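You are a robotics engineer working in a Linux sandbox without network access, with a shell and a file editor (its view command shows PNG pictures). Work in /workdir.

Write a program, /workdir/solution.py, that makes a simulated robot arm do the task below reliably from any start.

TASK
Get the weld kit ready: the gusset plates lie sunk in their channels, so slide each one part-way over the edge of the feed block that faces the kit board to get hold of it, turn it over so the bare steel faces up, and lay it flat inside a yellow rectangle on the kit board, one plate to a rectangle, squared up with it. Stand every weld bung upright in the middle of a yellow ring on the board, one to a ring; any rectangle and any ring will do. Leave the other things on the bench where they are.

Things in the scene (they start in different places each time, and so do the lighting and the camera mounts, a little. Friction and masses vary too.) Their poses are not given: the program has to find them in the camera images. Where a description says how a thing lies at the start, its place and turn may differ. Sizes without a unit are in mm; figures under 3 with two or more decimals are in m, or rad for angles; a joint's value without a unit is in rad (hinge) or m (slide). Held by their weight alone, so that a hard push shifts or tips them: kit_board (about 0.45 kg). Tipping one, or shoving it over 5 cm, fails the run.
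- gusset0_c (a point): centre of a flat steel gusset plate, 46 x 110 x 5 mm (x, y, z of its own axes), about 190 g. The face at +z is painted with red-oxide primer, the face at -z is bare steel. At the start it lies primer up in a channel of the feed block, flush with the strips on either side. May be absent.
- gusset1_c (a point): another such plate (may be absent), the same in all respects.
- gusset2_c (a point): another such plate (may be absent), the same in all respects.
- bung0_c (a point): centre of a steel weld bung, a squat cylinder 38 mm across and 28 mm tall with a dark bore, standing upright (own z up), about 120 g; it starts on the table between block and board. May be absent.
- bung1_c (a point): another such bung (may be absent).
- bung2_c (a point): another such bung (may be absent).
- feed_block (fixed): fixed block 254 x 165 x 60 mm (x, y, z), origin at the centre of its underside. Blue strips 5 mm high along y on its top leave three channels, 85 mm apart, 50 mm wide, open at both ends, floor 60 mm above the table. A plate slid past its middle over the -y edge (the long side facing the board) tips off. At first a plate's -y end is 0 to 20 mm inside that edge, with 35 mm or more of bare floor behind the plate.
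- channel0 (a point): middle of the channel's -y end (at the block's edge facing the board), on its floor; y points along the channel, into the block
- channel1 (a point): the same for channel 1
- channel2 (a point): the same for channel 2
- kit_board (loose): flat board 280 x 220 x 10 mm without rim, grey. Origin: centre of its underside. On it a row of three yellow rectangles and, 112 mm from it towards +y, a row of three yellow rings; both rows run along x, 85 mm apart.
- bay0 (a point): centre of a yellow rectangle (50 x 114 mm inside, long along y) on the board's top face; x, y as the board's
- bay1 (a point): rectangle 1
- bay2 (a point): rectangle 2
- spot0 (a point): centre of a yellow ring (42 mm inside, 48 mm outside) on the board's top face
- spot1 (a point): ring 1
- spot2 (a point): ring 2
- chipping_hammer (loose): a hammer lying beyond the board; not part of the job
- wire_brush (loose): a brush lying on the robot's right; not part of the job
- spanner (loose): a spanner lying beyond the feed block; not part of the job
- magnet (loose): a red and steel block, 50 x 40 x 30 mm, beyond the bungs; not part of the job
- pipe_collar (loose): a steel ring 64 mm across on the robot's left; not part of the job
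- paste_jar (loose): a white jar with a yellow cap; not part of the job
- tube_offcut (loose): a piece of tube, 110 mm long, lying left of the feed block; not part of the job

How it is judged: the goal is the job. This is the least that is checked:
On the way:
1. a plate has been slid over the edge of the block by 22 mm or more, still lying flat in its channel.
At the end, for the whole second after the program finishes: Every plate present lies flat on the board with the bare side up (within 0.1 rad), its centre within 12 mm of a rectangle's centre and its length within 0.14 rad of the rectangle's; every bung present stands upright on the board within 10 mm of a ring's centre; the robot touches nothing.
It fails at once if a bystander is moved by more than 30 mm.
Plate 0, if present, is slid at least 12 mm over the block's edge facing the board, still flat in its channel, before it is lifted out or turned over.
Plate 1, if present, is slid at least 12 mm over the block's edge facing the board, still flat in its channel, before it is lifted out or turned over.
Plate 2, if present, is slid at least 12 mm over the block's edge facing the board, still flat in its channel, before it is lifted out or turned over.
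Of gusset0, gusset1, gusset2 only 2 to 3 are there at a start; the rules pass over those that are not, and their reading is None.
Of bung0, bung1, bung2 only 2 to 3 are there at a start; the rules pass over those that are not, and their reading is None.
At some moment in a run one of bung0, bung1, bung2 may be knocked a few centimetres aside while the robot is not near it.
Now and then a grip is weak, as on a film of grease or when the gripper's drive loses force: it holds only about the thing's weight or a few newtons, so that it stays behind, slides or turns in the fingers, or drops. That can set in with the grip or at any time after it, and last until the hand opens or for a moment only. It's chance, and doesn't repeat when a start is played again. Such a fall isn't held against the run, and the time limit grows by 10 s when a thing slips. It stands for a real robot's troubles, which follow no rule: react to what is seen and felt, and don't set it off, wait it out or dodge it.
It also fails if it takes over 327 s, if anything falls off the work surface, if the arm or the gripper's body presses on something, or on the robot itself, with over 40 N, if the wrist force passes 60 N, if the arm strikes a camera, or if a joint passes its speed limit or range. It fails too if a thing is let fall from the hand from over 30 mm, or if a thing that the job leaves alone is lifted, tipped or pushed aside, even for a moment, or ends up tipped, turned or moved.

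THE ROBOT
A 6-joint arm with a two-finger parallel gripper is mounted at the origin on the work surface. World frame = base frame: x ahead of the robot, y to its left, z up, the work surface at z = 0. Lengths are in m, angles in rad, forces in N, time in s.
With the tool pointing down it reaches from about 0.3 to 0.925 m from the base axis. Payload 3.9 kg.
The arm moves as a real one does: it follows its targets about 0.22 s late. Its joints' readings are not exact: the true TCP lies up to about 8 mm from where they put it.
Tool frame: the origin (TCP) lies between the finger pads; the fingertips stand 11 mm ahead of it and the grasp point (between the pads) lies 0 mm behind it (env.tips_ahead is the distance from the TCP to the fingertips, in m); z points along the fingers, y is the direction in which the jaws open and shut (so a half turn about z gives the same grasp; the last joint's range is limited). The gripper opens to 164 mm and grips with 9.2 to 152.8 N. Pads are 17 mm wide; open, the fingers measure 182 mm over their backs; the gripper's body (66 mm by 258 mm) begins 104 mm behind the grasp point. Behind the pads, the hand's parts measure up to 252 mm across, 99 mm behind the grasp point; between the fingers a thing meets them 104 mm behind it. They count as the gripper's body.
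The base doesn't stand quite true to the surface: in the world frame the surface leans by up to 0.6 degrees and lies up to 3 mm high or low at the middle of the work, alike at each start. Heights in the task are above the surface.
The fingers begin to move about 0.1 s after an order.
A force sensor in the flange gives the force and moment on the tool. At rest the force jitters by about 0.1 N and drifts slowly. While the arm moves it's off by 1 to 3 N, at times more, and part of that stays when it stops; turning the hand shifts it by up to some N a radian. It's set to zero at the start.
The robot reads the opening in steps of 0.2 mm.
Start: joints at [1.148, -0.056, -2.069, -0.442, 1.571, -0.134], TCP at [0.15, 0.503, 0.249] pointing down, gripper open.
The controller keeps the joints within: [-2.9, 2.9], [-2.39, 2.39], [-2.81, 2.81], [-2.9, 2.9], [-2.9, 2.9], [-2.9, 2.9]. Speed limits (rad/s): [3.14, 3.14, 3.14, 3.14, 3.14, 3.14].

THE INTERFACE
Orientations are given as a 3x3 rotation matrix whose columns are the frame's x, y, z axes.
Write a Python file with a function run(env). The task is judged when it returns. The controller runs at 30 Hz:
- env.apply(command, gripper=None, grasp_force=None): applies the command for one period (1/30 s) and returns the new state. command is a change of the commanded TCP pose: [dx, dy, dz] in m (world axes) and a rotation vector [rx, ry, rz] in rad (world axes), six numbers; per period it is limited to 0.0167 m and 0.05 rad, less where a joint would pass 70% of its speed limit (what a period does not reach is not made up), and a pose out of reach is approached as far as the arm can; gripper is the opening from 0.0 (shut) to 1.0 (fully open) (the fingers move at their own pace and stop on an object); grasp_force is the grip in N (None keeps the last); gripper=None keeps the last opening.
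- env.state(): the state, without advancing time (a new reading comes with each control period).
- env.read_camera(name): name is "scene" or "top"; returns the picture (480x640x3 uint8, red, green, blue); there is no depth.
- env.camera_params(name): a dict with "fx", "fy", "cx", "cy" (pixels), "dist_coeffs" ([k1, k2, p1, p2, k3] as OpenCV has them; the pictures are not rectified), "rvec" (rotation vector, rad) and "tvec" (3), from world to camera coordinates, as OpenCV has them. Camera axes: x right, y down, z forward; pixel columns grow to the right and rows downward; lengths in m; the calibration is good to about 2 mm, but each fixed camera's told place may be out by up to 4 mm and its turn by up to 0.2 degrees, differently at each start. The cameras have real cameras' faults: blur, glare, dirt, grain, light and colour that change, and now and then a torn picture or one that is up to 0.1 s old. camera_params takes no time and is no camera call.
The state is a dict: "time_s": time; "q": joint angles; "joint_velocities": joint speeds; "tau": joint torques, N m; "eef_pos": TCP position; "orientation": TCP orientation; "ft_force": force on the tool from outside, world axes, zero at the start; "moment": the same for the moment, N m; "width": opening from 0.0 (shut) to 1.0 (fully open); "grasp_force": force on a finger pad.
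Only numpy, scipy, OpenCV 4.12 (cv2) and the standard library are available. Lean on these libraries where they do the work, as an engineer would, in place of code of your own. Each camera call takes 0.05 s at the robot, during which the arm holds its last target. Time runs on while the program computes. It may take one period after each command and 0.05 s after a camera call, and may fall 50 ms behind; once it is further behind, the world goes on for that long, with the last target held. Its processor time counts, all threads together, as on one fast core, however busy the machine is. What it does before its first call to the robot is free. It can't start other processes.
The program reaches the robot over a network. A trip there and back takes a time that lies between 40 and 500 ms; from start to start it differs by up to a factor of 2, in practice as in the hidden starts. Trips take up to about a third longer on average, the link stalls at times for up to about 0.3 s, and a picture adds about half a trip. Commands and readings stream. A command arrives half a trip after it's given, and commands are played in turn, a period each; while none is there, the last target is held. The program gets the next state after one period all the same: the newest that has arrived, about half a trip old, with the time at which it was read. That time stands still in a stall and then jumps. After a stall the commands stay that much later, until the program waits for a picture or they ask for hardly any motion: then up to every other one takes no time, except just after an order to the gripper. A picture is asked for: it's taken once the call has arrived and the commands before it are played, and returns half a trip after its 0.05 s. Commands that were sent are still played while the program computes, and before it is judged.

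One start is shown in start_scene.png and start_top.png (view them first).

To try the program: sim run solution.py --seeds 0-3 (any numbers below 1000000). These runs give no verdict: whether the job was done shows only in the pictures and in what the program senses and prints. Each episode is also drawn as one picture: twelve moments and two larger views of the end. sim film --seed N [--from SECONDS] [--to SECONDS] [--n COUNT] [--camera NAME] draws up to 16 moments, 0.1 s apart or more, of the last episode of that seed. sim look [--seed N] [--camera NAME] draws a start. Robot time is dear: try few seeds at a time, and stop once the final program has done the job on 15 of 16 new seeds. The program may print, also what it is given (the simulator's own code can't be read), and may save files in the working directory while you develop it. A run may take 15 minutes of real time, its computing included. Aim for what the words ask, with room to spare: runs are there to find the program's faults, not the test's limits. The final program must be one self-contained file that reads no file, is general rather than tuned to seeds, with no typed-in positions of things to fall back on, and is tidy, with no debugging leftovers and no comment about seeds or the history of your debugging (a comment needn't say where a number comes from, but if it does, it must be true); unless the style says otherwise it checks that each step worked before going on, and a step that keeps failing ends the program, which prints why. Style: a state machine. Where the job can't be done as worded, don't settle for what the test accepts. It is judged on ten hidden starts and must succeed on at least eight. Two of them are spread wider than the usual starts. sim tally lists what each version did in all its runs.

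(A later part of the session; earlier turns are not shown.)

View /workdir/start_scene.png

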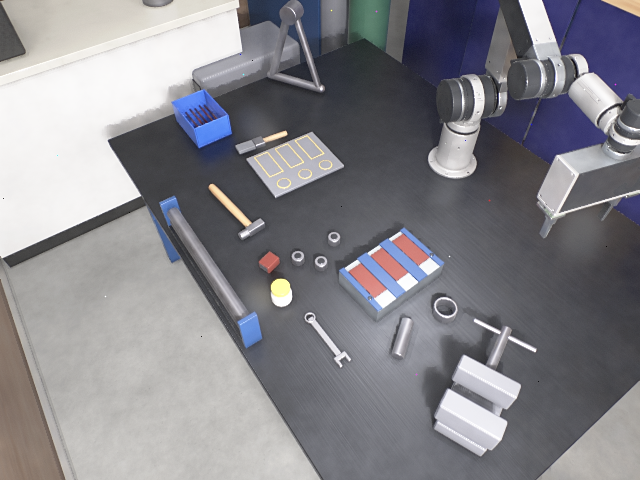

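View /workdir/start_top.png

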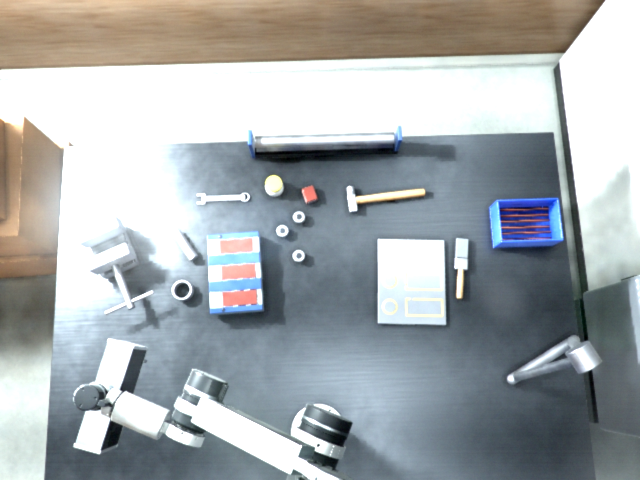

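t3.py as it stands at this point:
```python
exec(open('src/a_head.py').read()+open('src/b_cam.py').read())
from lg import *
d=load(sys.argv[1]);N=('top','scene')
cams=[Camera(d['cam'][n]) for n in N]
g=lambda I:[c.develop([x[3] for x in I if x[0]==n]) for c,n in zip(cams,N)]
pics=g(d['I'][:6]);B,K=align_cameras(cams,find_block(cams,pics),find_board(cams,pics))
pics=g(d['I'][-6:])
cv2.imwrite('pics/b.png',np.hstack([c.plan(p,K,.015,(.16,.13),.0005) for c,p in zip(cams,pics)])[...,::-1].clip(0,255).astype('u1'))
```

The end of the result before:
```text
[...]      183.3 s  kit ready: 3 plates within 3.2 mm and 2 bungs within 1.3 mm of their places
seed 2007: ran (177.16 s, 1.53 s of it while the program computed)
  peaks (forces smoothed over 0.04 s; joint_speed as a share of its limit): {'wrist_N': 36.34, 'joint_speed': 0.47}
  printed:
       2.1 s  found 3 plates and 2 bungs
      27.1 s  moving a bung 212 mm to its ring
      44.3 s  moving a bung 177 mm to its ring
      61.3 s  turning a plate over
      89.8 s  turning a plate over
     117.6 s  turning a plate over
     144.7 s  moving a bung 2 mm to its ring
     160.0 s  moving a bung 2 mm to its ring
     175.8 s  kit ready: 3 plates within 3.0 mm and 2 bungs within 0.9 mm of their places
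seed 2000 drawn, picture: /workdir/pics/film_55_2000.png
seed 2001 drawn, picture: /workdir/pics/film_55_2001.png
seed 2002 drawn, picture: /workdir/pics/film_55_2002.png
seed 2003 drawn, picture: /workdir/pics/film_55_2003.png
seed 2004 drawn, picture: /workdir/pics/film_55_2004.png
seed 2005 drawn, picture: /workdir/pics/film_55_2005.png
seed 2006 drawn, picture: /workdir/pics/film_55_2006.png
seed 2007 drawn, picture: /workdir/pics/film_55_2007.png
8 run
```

```bash
cd /workdir; cat > ends.py <<'E'
import cv2,glob,sys,numpy as np
T=[]
for s in range(int(sys.argv[1]),int(sys.argv[1])+8):
    im=cv2.imread(sorted(glob.glob('pics/film_*_%d.png'%s))[-1])[675+150:675+350,150:470]
    im=cv2.resize(im,None,fx=2.5,fy=2.5,interpolation=cv2.INTER_CUBIC);cv2.putText(im,str(s),(5,490),0,.8,(0,255,0),2);T.append(im)
cv2.imwrite('pics/b.png',np.vstack([np.hstack(T[i:i+2]) for i in range(0,8,2)]))
E
python3 ends.py 2000
```

View /workdir/pics/b.png

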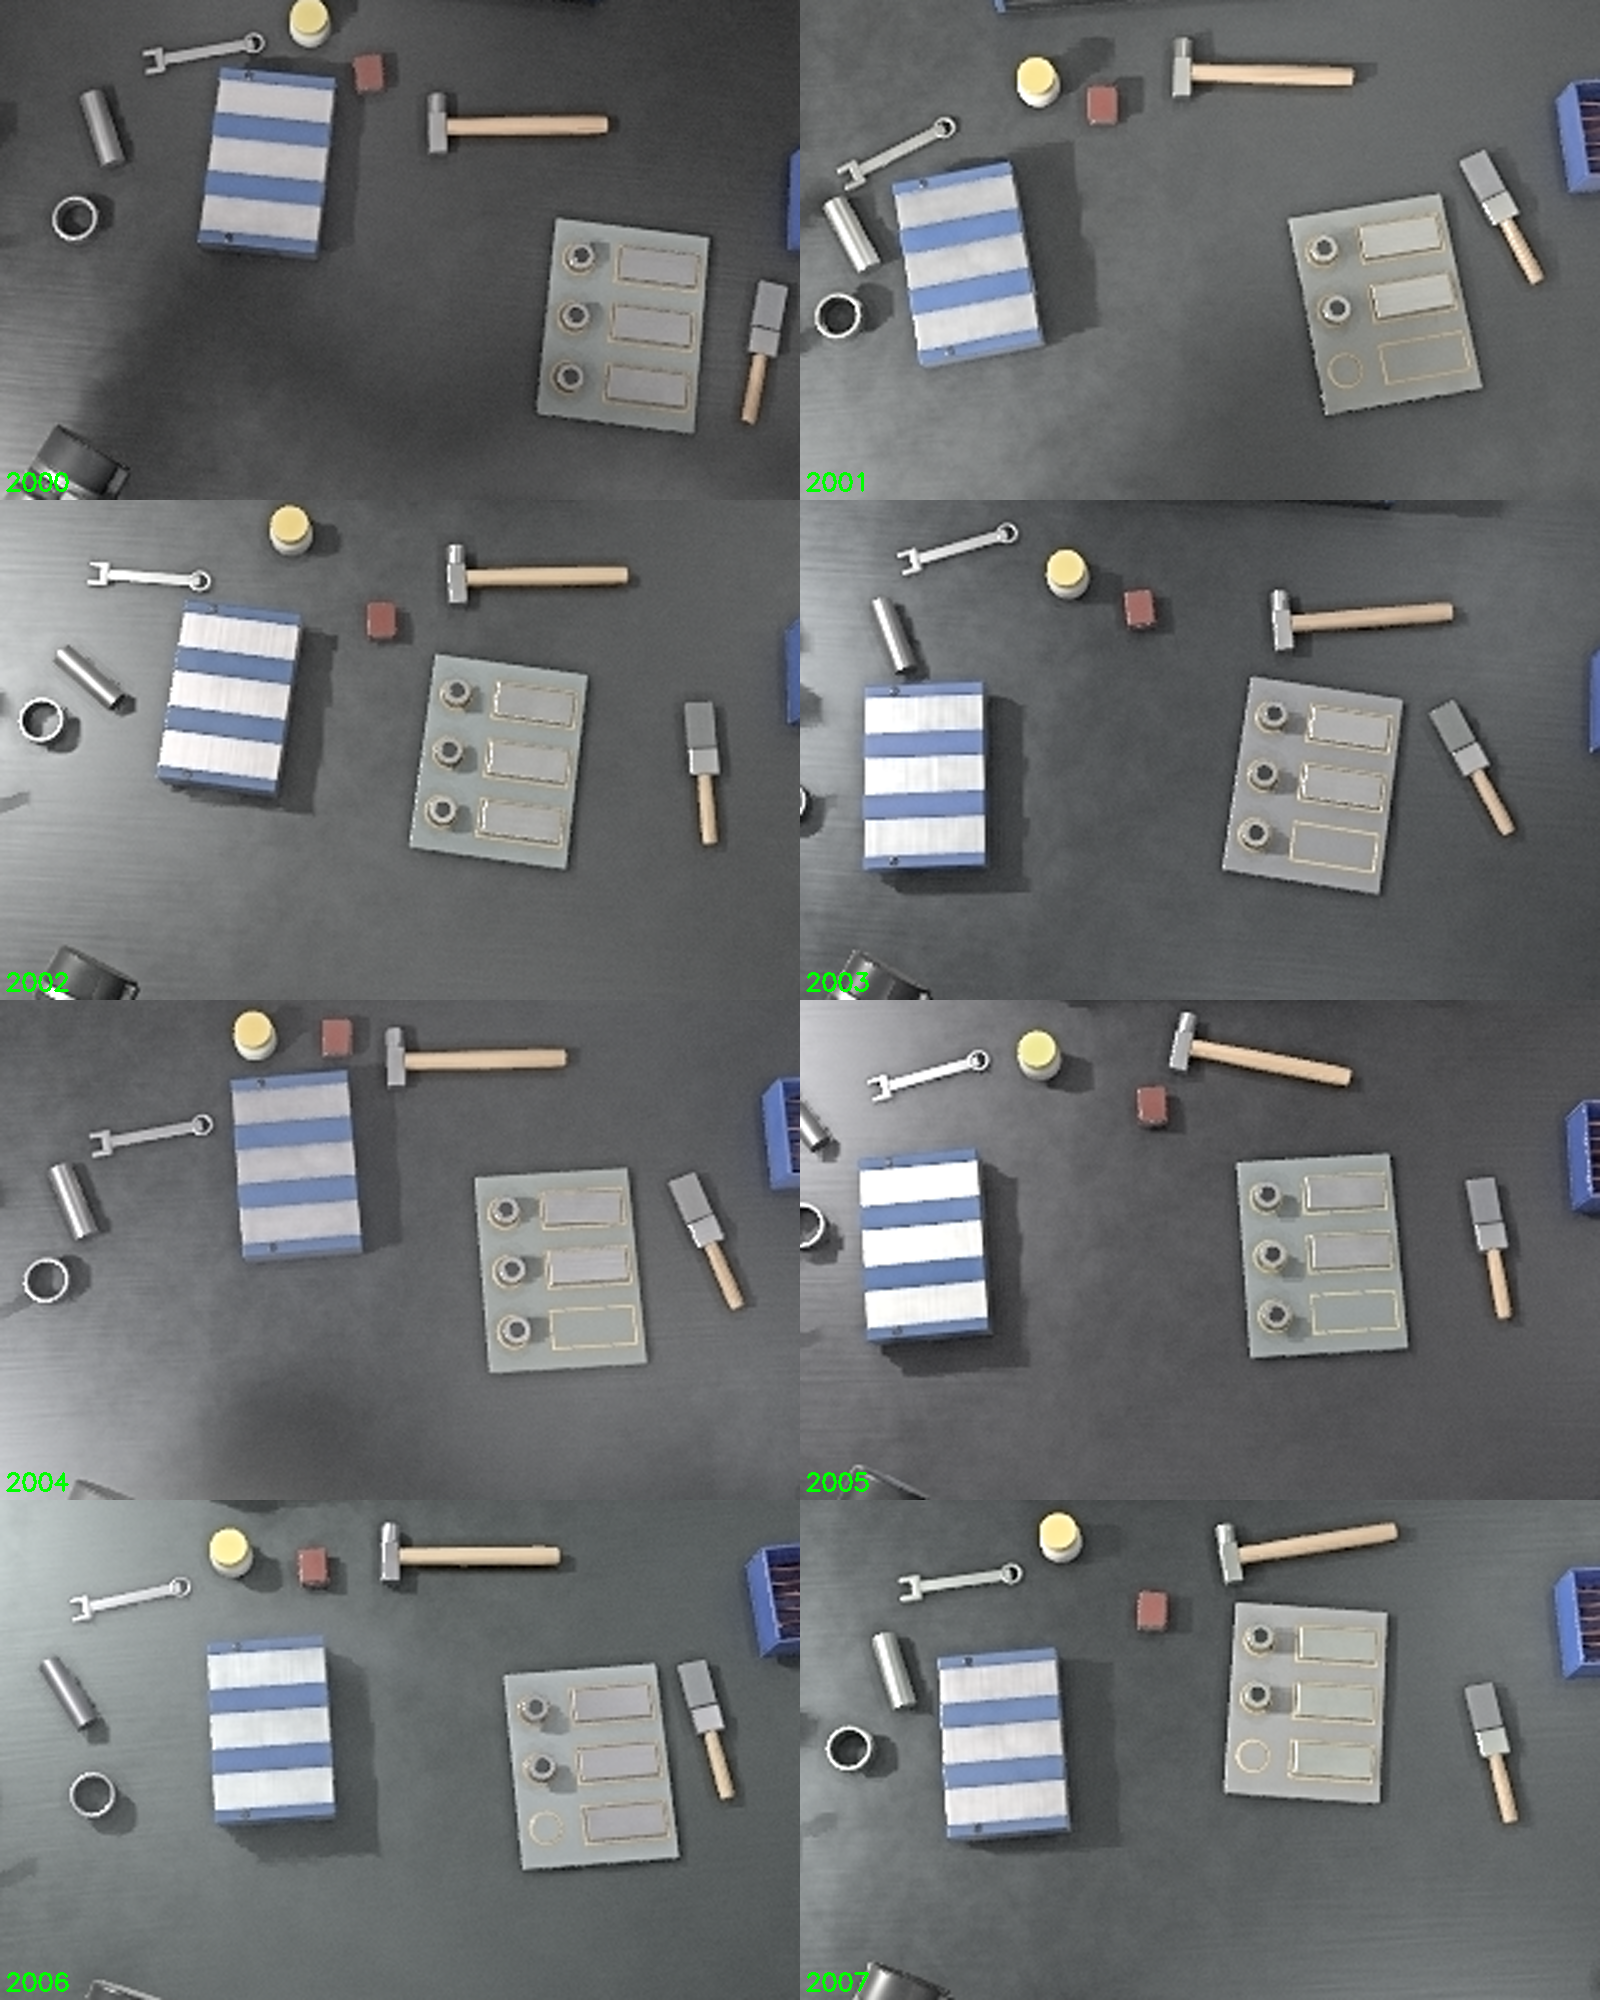

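```bash
cd /workdir; sim run solution.py --seeds 2008-2015 | tee f2.txt | grep -v drawn; python3 ends.py 2008
```

View /workdir/pics/b.png

```text
seed 2008: ran (195.02 s, 2.35 s of it while the program computed)
  peaks (forces smoothed over 0.04 s; joint_speed as a share of its limit): {'wrist_N': 32.37, 'joint_speed': 0.44}
  printed:
       2.0 s  found 3 plates and 2 bungs
      26.4 s  moving a bung 126 mm to its ring
      41.1 s  moving a bung 206 mm to its ring
      56.5 s  turning a plate over
      83.9 s  turning a plate over
     111.4 s  turning a plate over
     139.9 s  moving a plate 4 mm to its rectangle
     158.3 s  moving a plate 3 mm to its rectangle
     176.1 s  moving a bung 3 mm to its ring
     193.7 s  kit ready: 3 plates within 3.1 mm and 2 bungs within 1.5 mm of their places
seed 2009: ran (118.23 s, 1.08 s of it while the program computed)
  peaks (forces smoothed over 0.04 s; joint_speed as a share of its limit): {'wrist_N': 27.81, 'joint_speed': 0.45}
  printed:
       1.7 s  found 2 plates and 2 bungs
      25.2 s  moving a bung 102 mm to its ring
      38.9 s  moving a bung 113 mm to its ring
      45.2 s  carry failed: the part slipped out of the fingers
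      50.3 s  moving a bung 90 mm to its ring
      64.7 s  turning a plate over
      90.8 s  turning a plate over
     116.9 s  kit ready: 2 plates within 2.0 mm and 2 bungs within 1.8 mm of their places
seed 2010: ran (217.86 s, 2.31 s of it while the program computed)
  peaks (forces smoothed over 0.04 s; joint_speed as a share of its limit): {'wrist_N': 29.41, 'joint_speed': 0.47}
  printed:
       1.8 s  found 3 plates and 3 bungs
      25.3 s  moving a bung 184 mm to its ring
      40.7 s  moving a bung 245 mm to its ring
      57.1 s  moving a bung 249 mm to its ring
      62.9 s  carry failed: the part slipped out of the fingers
      67.7 s  moving a bung 248 mm to its ring
      83.2 s  turning a plate over
     111.3 s  turning a plate over
     139.6 s  turning a plate over
     167.5 s  moving a plate 3 mm to its rectangle
     186.1 s  moving a bung 3 mm to its ring
     201.2 s  moving a bung 2 mm to its ring
     216.5 s  kit ready: 3 plates within 3.9 mm and 3 bungs within 1.6 mm of their places
seed 2011: ran (145.26 s, 2.0 s of it while the program computed)
  peaks (forces smoothed over 0.04 s; joint_speed as a share of its limit): {'wrist_N': 30.11, 'joint_speed': 0.48}
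  printed:
       1.9 s  found 2 plates and 2 bungs
      25.5 s  moving a bung 198 mm to its ring
      40.6 s  moving a bung 285 mm to its ring
      56.3 s  moving a bung 36 mm to its ring
      71.8 s  turning a plate over
     100.0 s  turning a plate over
     128.2 s  moving a bung 2 mm to its ring
     143.9 s  kit ready: 2 plates within 3.1 mm and 2 bungs within 1.3 mm of their places
seed 2012: ran (180.4 s, 3.91 s of it while the program computed)
  peaks (forces smoothed over 0.04 s; joint_speed as a share of its limit): {'wrist_N': 30.35, 'joint_speed': 0.48}
  printed:
       1.7 s  found 2 plates and 3 bungs
      25.0 s  moving a bung 124 mm to its ring
      39.9 s  moving a bung 195 mm to its ring
      56.4 s  moving a bung 81 mm to its ring
      72.4 s  moving a bung 248 mm to its ring
      87.6 s  turning a plate over
     114.0 s  turning a plate over
     141.6 s  searched for a plate and found it bare side up
     141.6 s  moving a plate 4 mm to its rectangle
     159.9 s  moving a plate 4 mm to its rectangle
     179.1 s  searched for a plate and found it bare side up
     179.1 s  kit ready: 2 plates within 3.2 mm and 3 bungs within 1.9 mm of their places
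seed 2013: ran (128.41 s, 1.53 s of it while the program computed)
  peaks (forces smoothed over 0.04 s; joint_speed as a share of its limit): {'wrist_N': 30.16, 'joint_speed': 0.48}
  printed:
       2.3 s  found 2 plates and 2 bungs
      27.2 s  moving a bung 133 mm to its ring
      40.5 s  moving a bung 118 mm to its ring
      56.2 s  turning a plate over
      84.0 s  turning a plate over
     111.6 s  moving a bung 3 mm to its ring
     127.0 s  kit ready: 2 plates within 2.5 mm and 2 bungs within 1.1 mm of their places
seed 2014: ran (168.4 s, 1.11 s of it while the program computed)
  peaks (forces smoothed over 0.04 s; joint_speed as a share of its limit): {'wrist_N': 30.46, 'joint_speed': 0.46}
  printed:
       1.7 s  found 3 plates and 2 bungs
      25.6 s  moving a bung 156 mm to its ring
      40.5 s  moving a bung 204 mm to its ring
      55.8 s  moving a bung 57 mm to its ring
      70.8 s  turning a plate over
      98.1 s  turning a plate over
     125.0 s  turning a plate over
     152.7 s  moving a bung 2 mm to its ring
     167.0 s  kit ready: 3 plates within 3.7 mm and 2 bungs within 1.5 mm of their places
seed 2015: ran (179.04 s, 1.43 s of it while the program computed)
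  peaks (forces smoothed over 0.04 s; joint_speed as a share of its limit): {'wrist_N': 32.89, 'joint_speed': 0.47}
  printed:
       1.9 s  found 3 plates and 2 bungs
      27.2 s  moving a bung 188 mm to its ring
      43.2 s  moving a bung 204 mm to its ring
      59.4 s  turning a plate over
      87.6 s  turning a plate over
     115.8 s  turning a plate over
     143.6 s  moving a plate 3 mm to its rectangle
     162.5 s  moving a bung 2 mm to its ring
     177.7 s  kit ready: 3 plates within 3.6 mm and 2 bungs within 1.4 mm of their places
8 run
```

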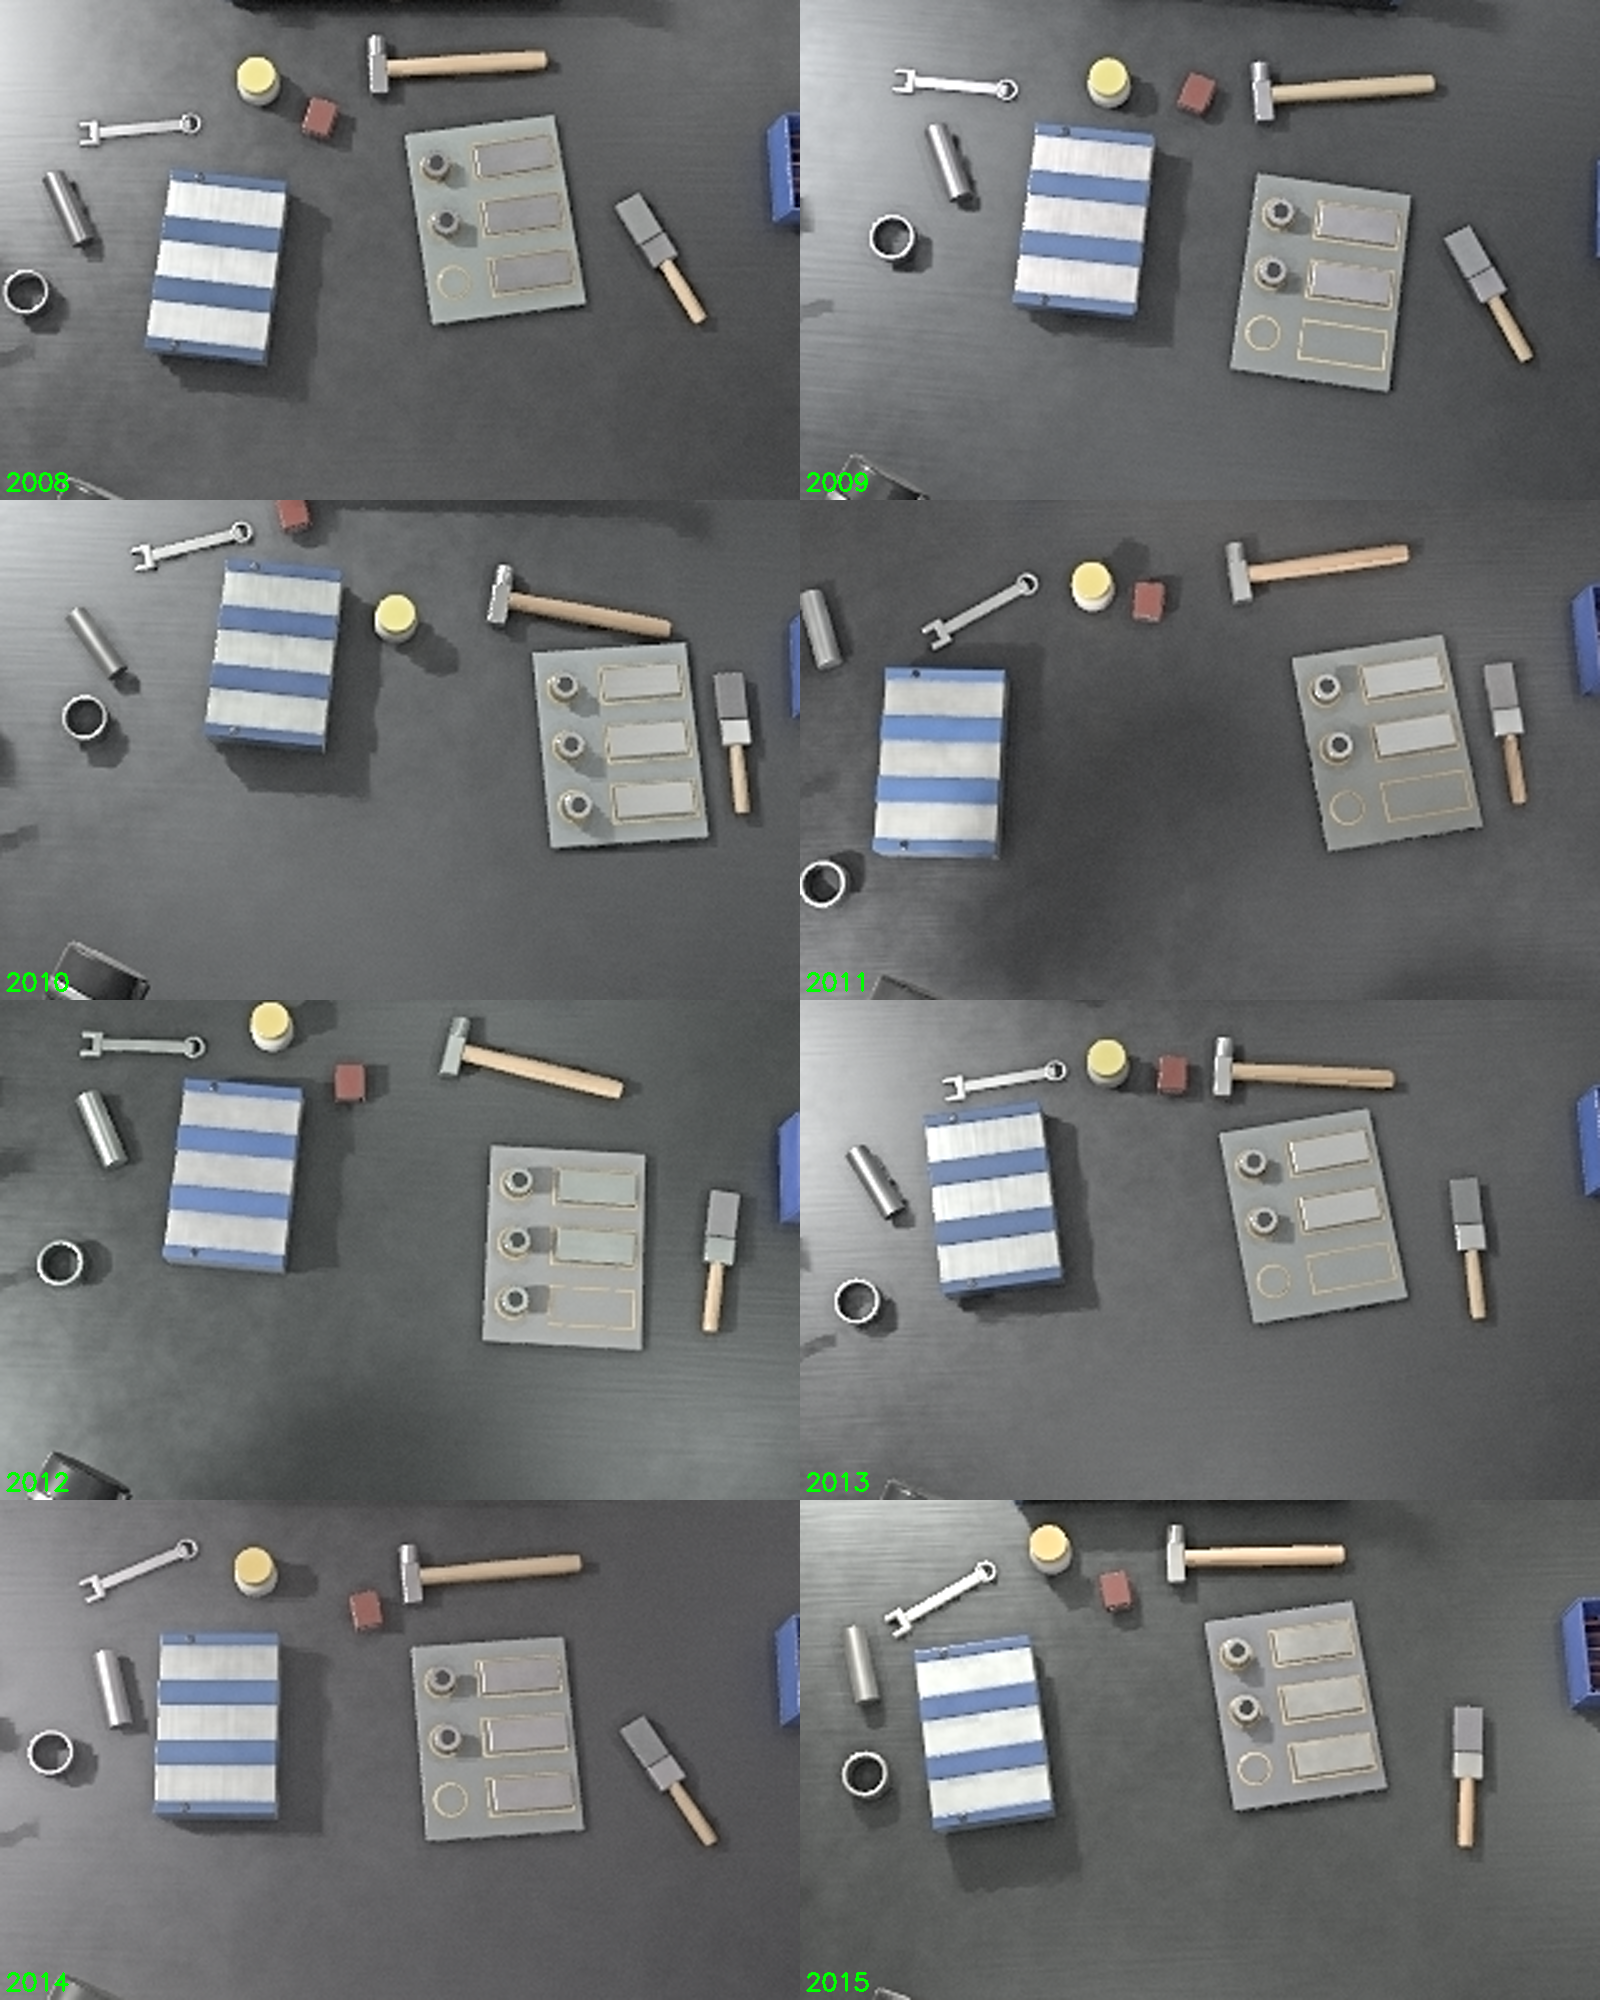

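```bash
cd /workdir; for s in $(seq 2000 2015); do sim film --seed $s --n 2 --camera top | awk '{print $2}'; done > parts.txt
python3 - <<'E'
import cv2,numpy as np
T=[]
for f in open('parts.txt').read().split():
    im=cv2.imread(f);h,w=im.shape[:2];w1=h*4//3
    d=cv2.absdiff(im[:,:w1],im[:,w1:2*w1]);d=cv2.addWeighted(d,2.5,im[:,:w1],.2,0)
    T.append(cv2.resize(d[int(h*.28):int(h*.78),int(w1*.22):int(w1*.8)],(450,290)))
print(im.shape)
cv2.imwrite('pics/b.png',np.vstack([np.hstack(T[i:i+4]) for i in range(0,16,4)]))
E
sim tally | tail -25; grep -nE "DBG|seed|open\(" solution.py
```

View /workdir/pics/b.png

```text
(450, 1200, 3)
version 1, probe.py: 4 runs, on seeds 0-3; peak wrist force 0 N, highest fall 0 mm, largest shift of a thing to be left alone 0 mm
version 2, probe.py: 20 runs, on seeds 4-23; peak wrist force 0 N, highest fall 0 mm, largest shift of a thing to be left alone 0 mm
version 3, dev.py: 1 runs, on seeds 2; peak wrist force 60 N, highest fall 0 mm, largest shift of a thing to be left alone 0 mm
version 4, dev.py: 1 runs, on seeds 2; peak wrist force 31 N, highest fall 1 mm, largest shift of a thing to be left alone 0 mm
version 5, dev.py: 1 runs, on seeds 2; peak wrist force 28 N, highest fall 2 mm, largest shift of a thing to be left alone 0 mm
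version 6, dev.py: 2 runs, on seeds 1-2; peak wrist force 61 N, highest fall 1 mm, largest shift of a thing to be left alone 0 mm
version 7, dev.py: 4 runs, on seeds 0-1,11,17; peak wrist force 39 N, highest fall 2 mm, largest shift of a thing to be left alone 0 mm
version 8, dev_x.py: 2 runs, on seeds 1-2; peak wrist force 31 N, highest fall 3 mm, largest shift of a thing to be left alone 0 mm
version 9, dev_sa.py: 2 runs, on seeds 10,13; peak wrist force 36 N, highest fall 15 mm, largest shift of a thing to be left alone 0 mm
version 10, dev_x.py: 8 runs, on seeds 100-107; peak wrist force 33 N, highest fall 2 mm, largest shift of a thing to be left alone 0 mm
version 11, dev_sb.py: 2 runs, on seeds 8,16; peak wrist force 34 N, highest fall 4 mm, largest shift of a thing to be left alone 0 mm
version 12, solution.py as it stands: 16 runs, on seeds 2000-2015; peak wrist force 36 N, highest fall 3 mm, largest shift of a thing to be left alone 0 mm
```

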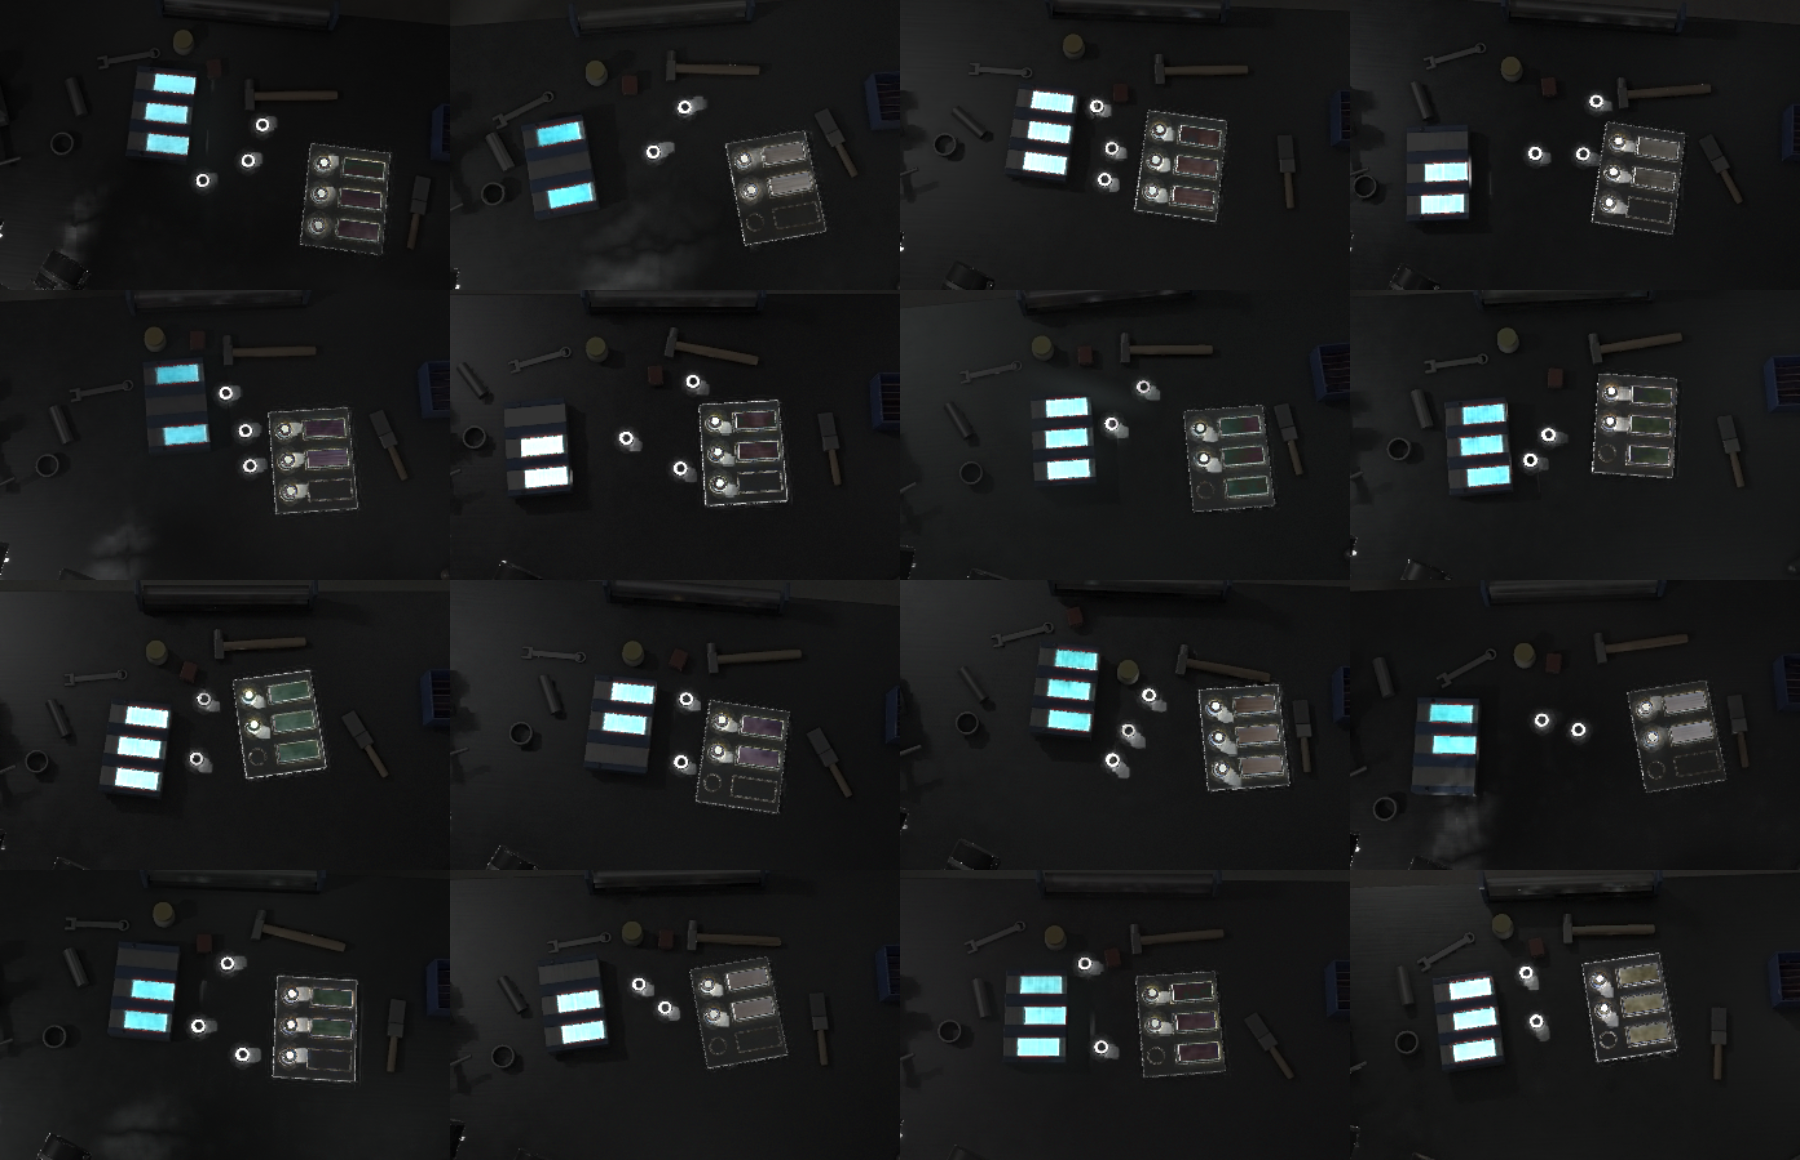

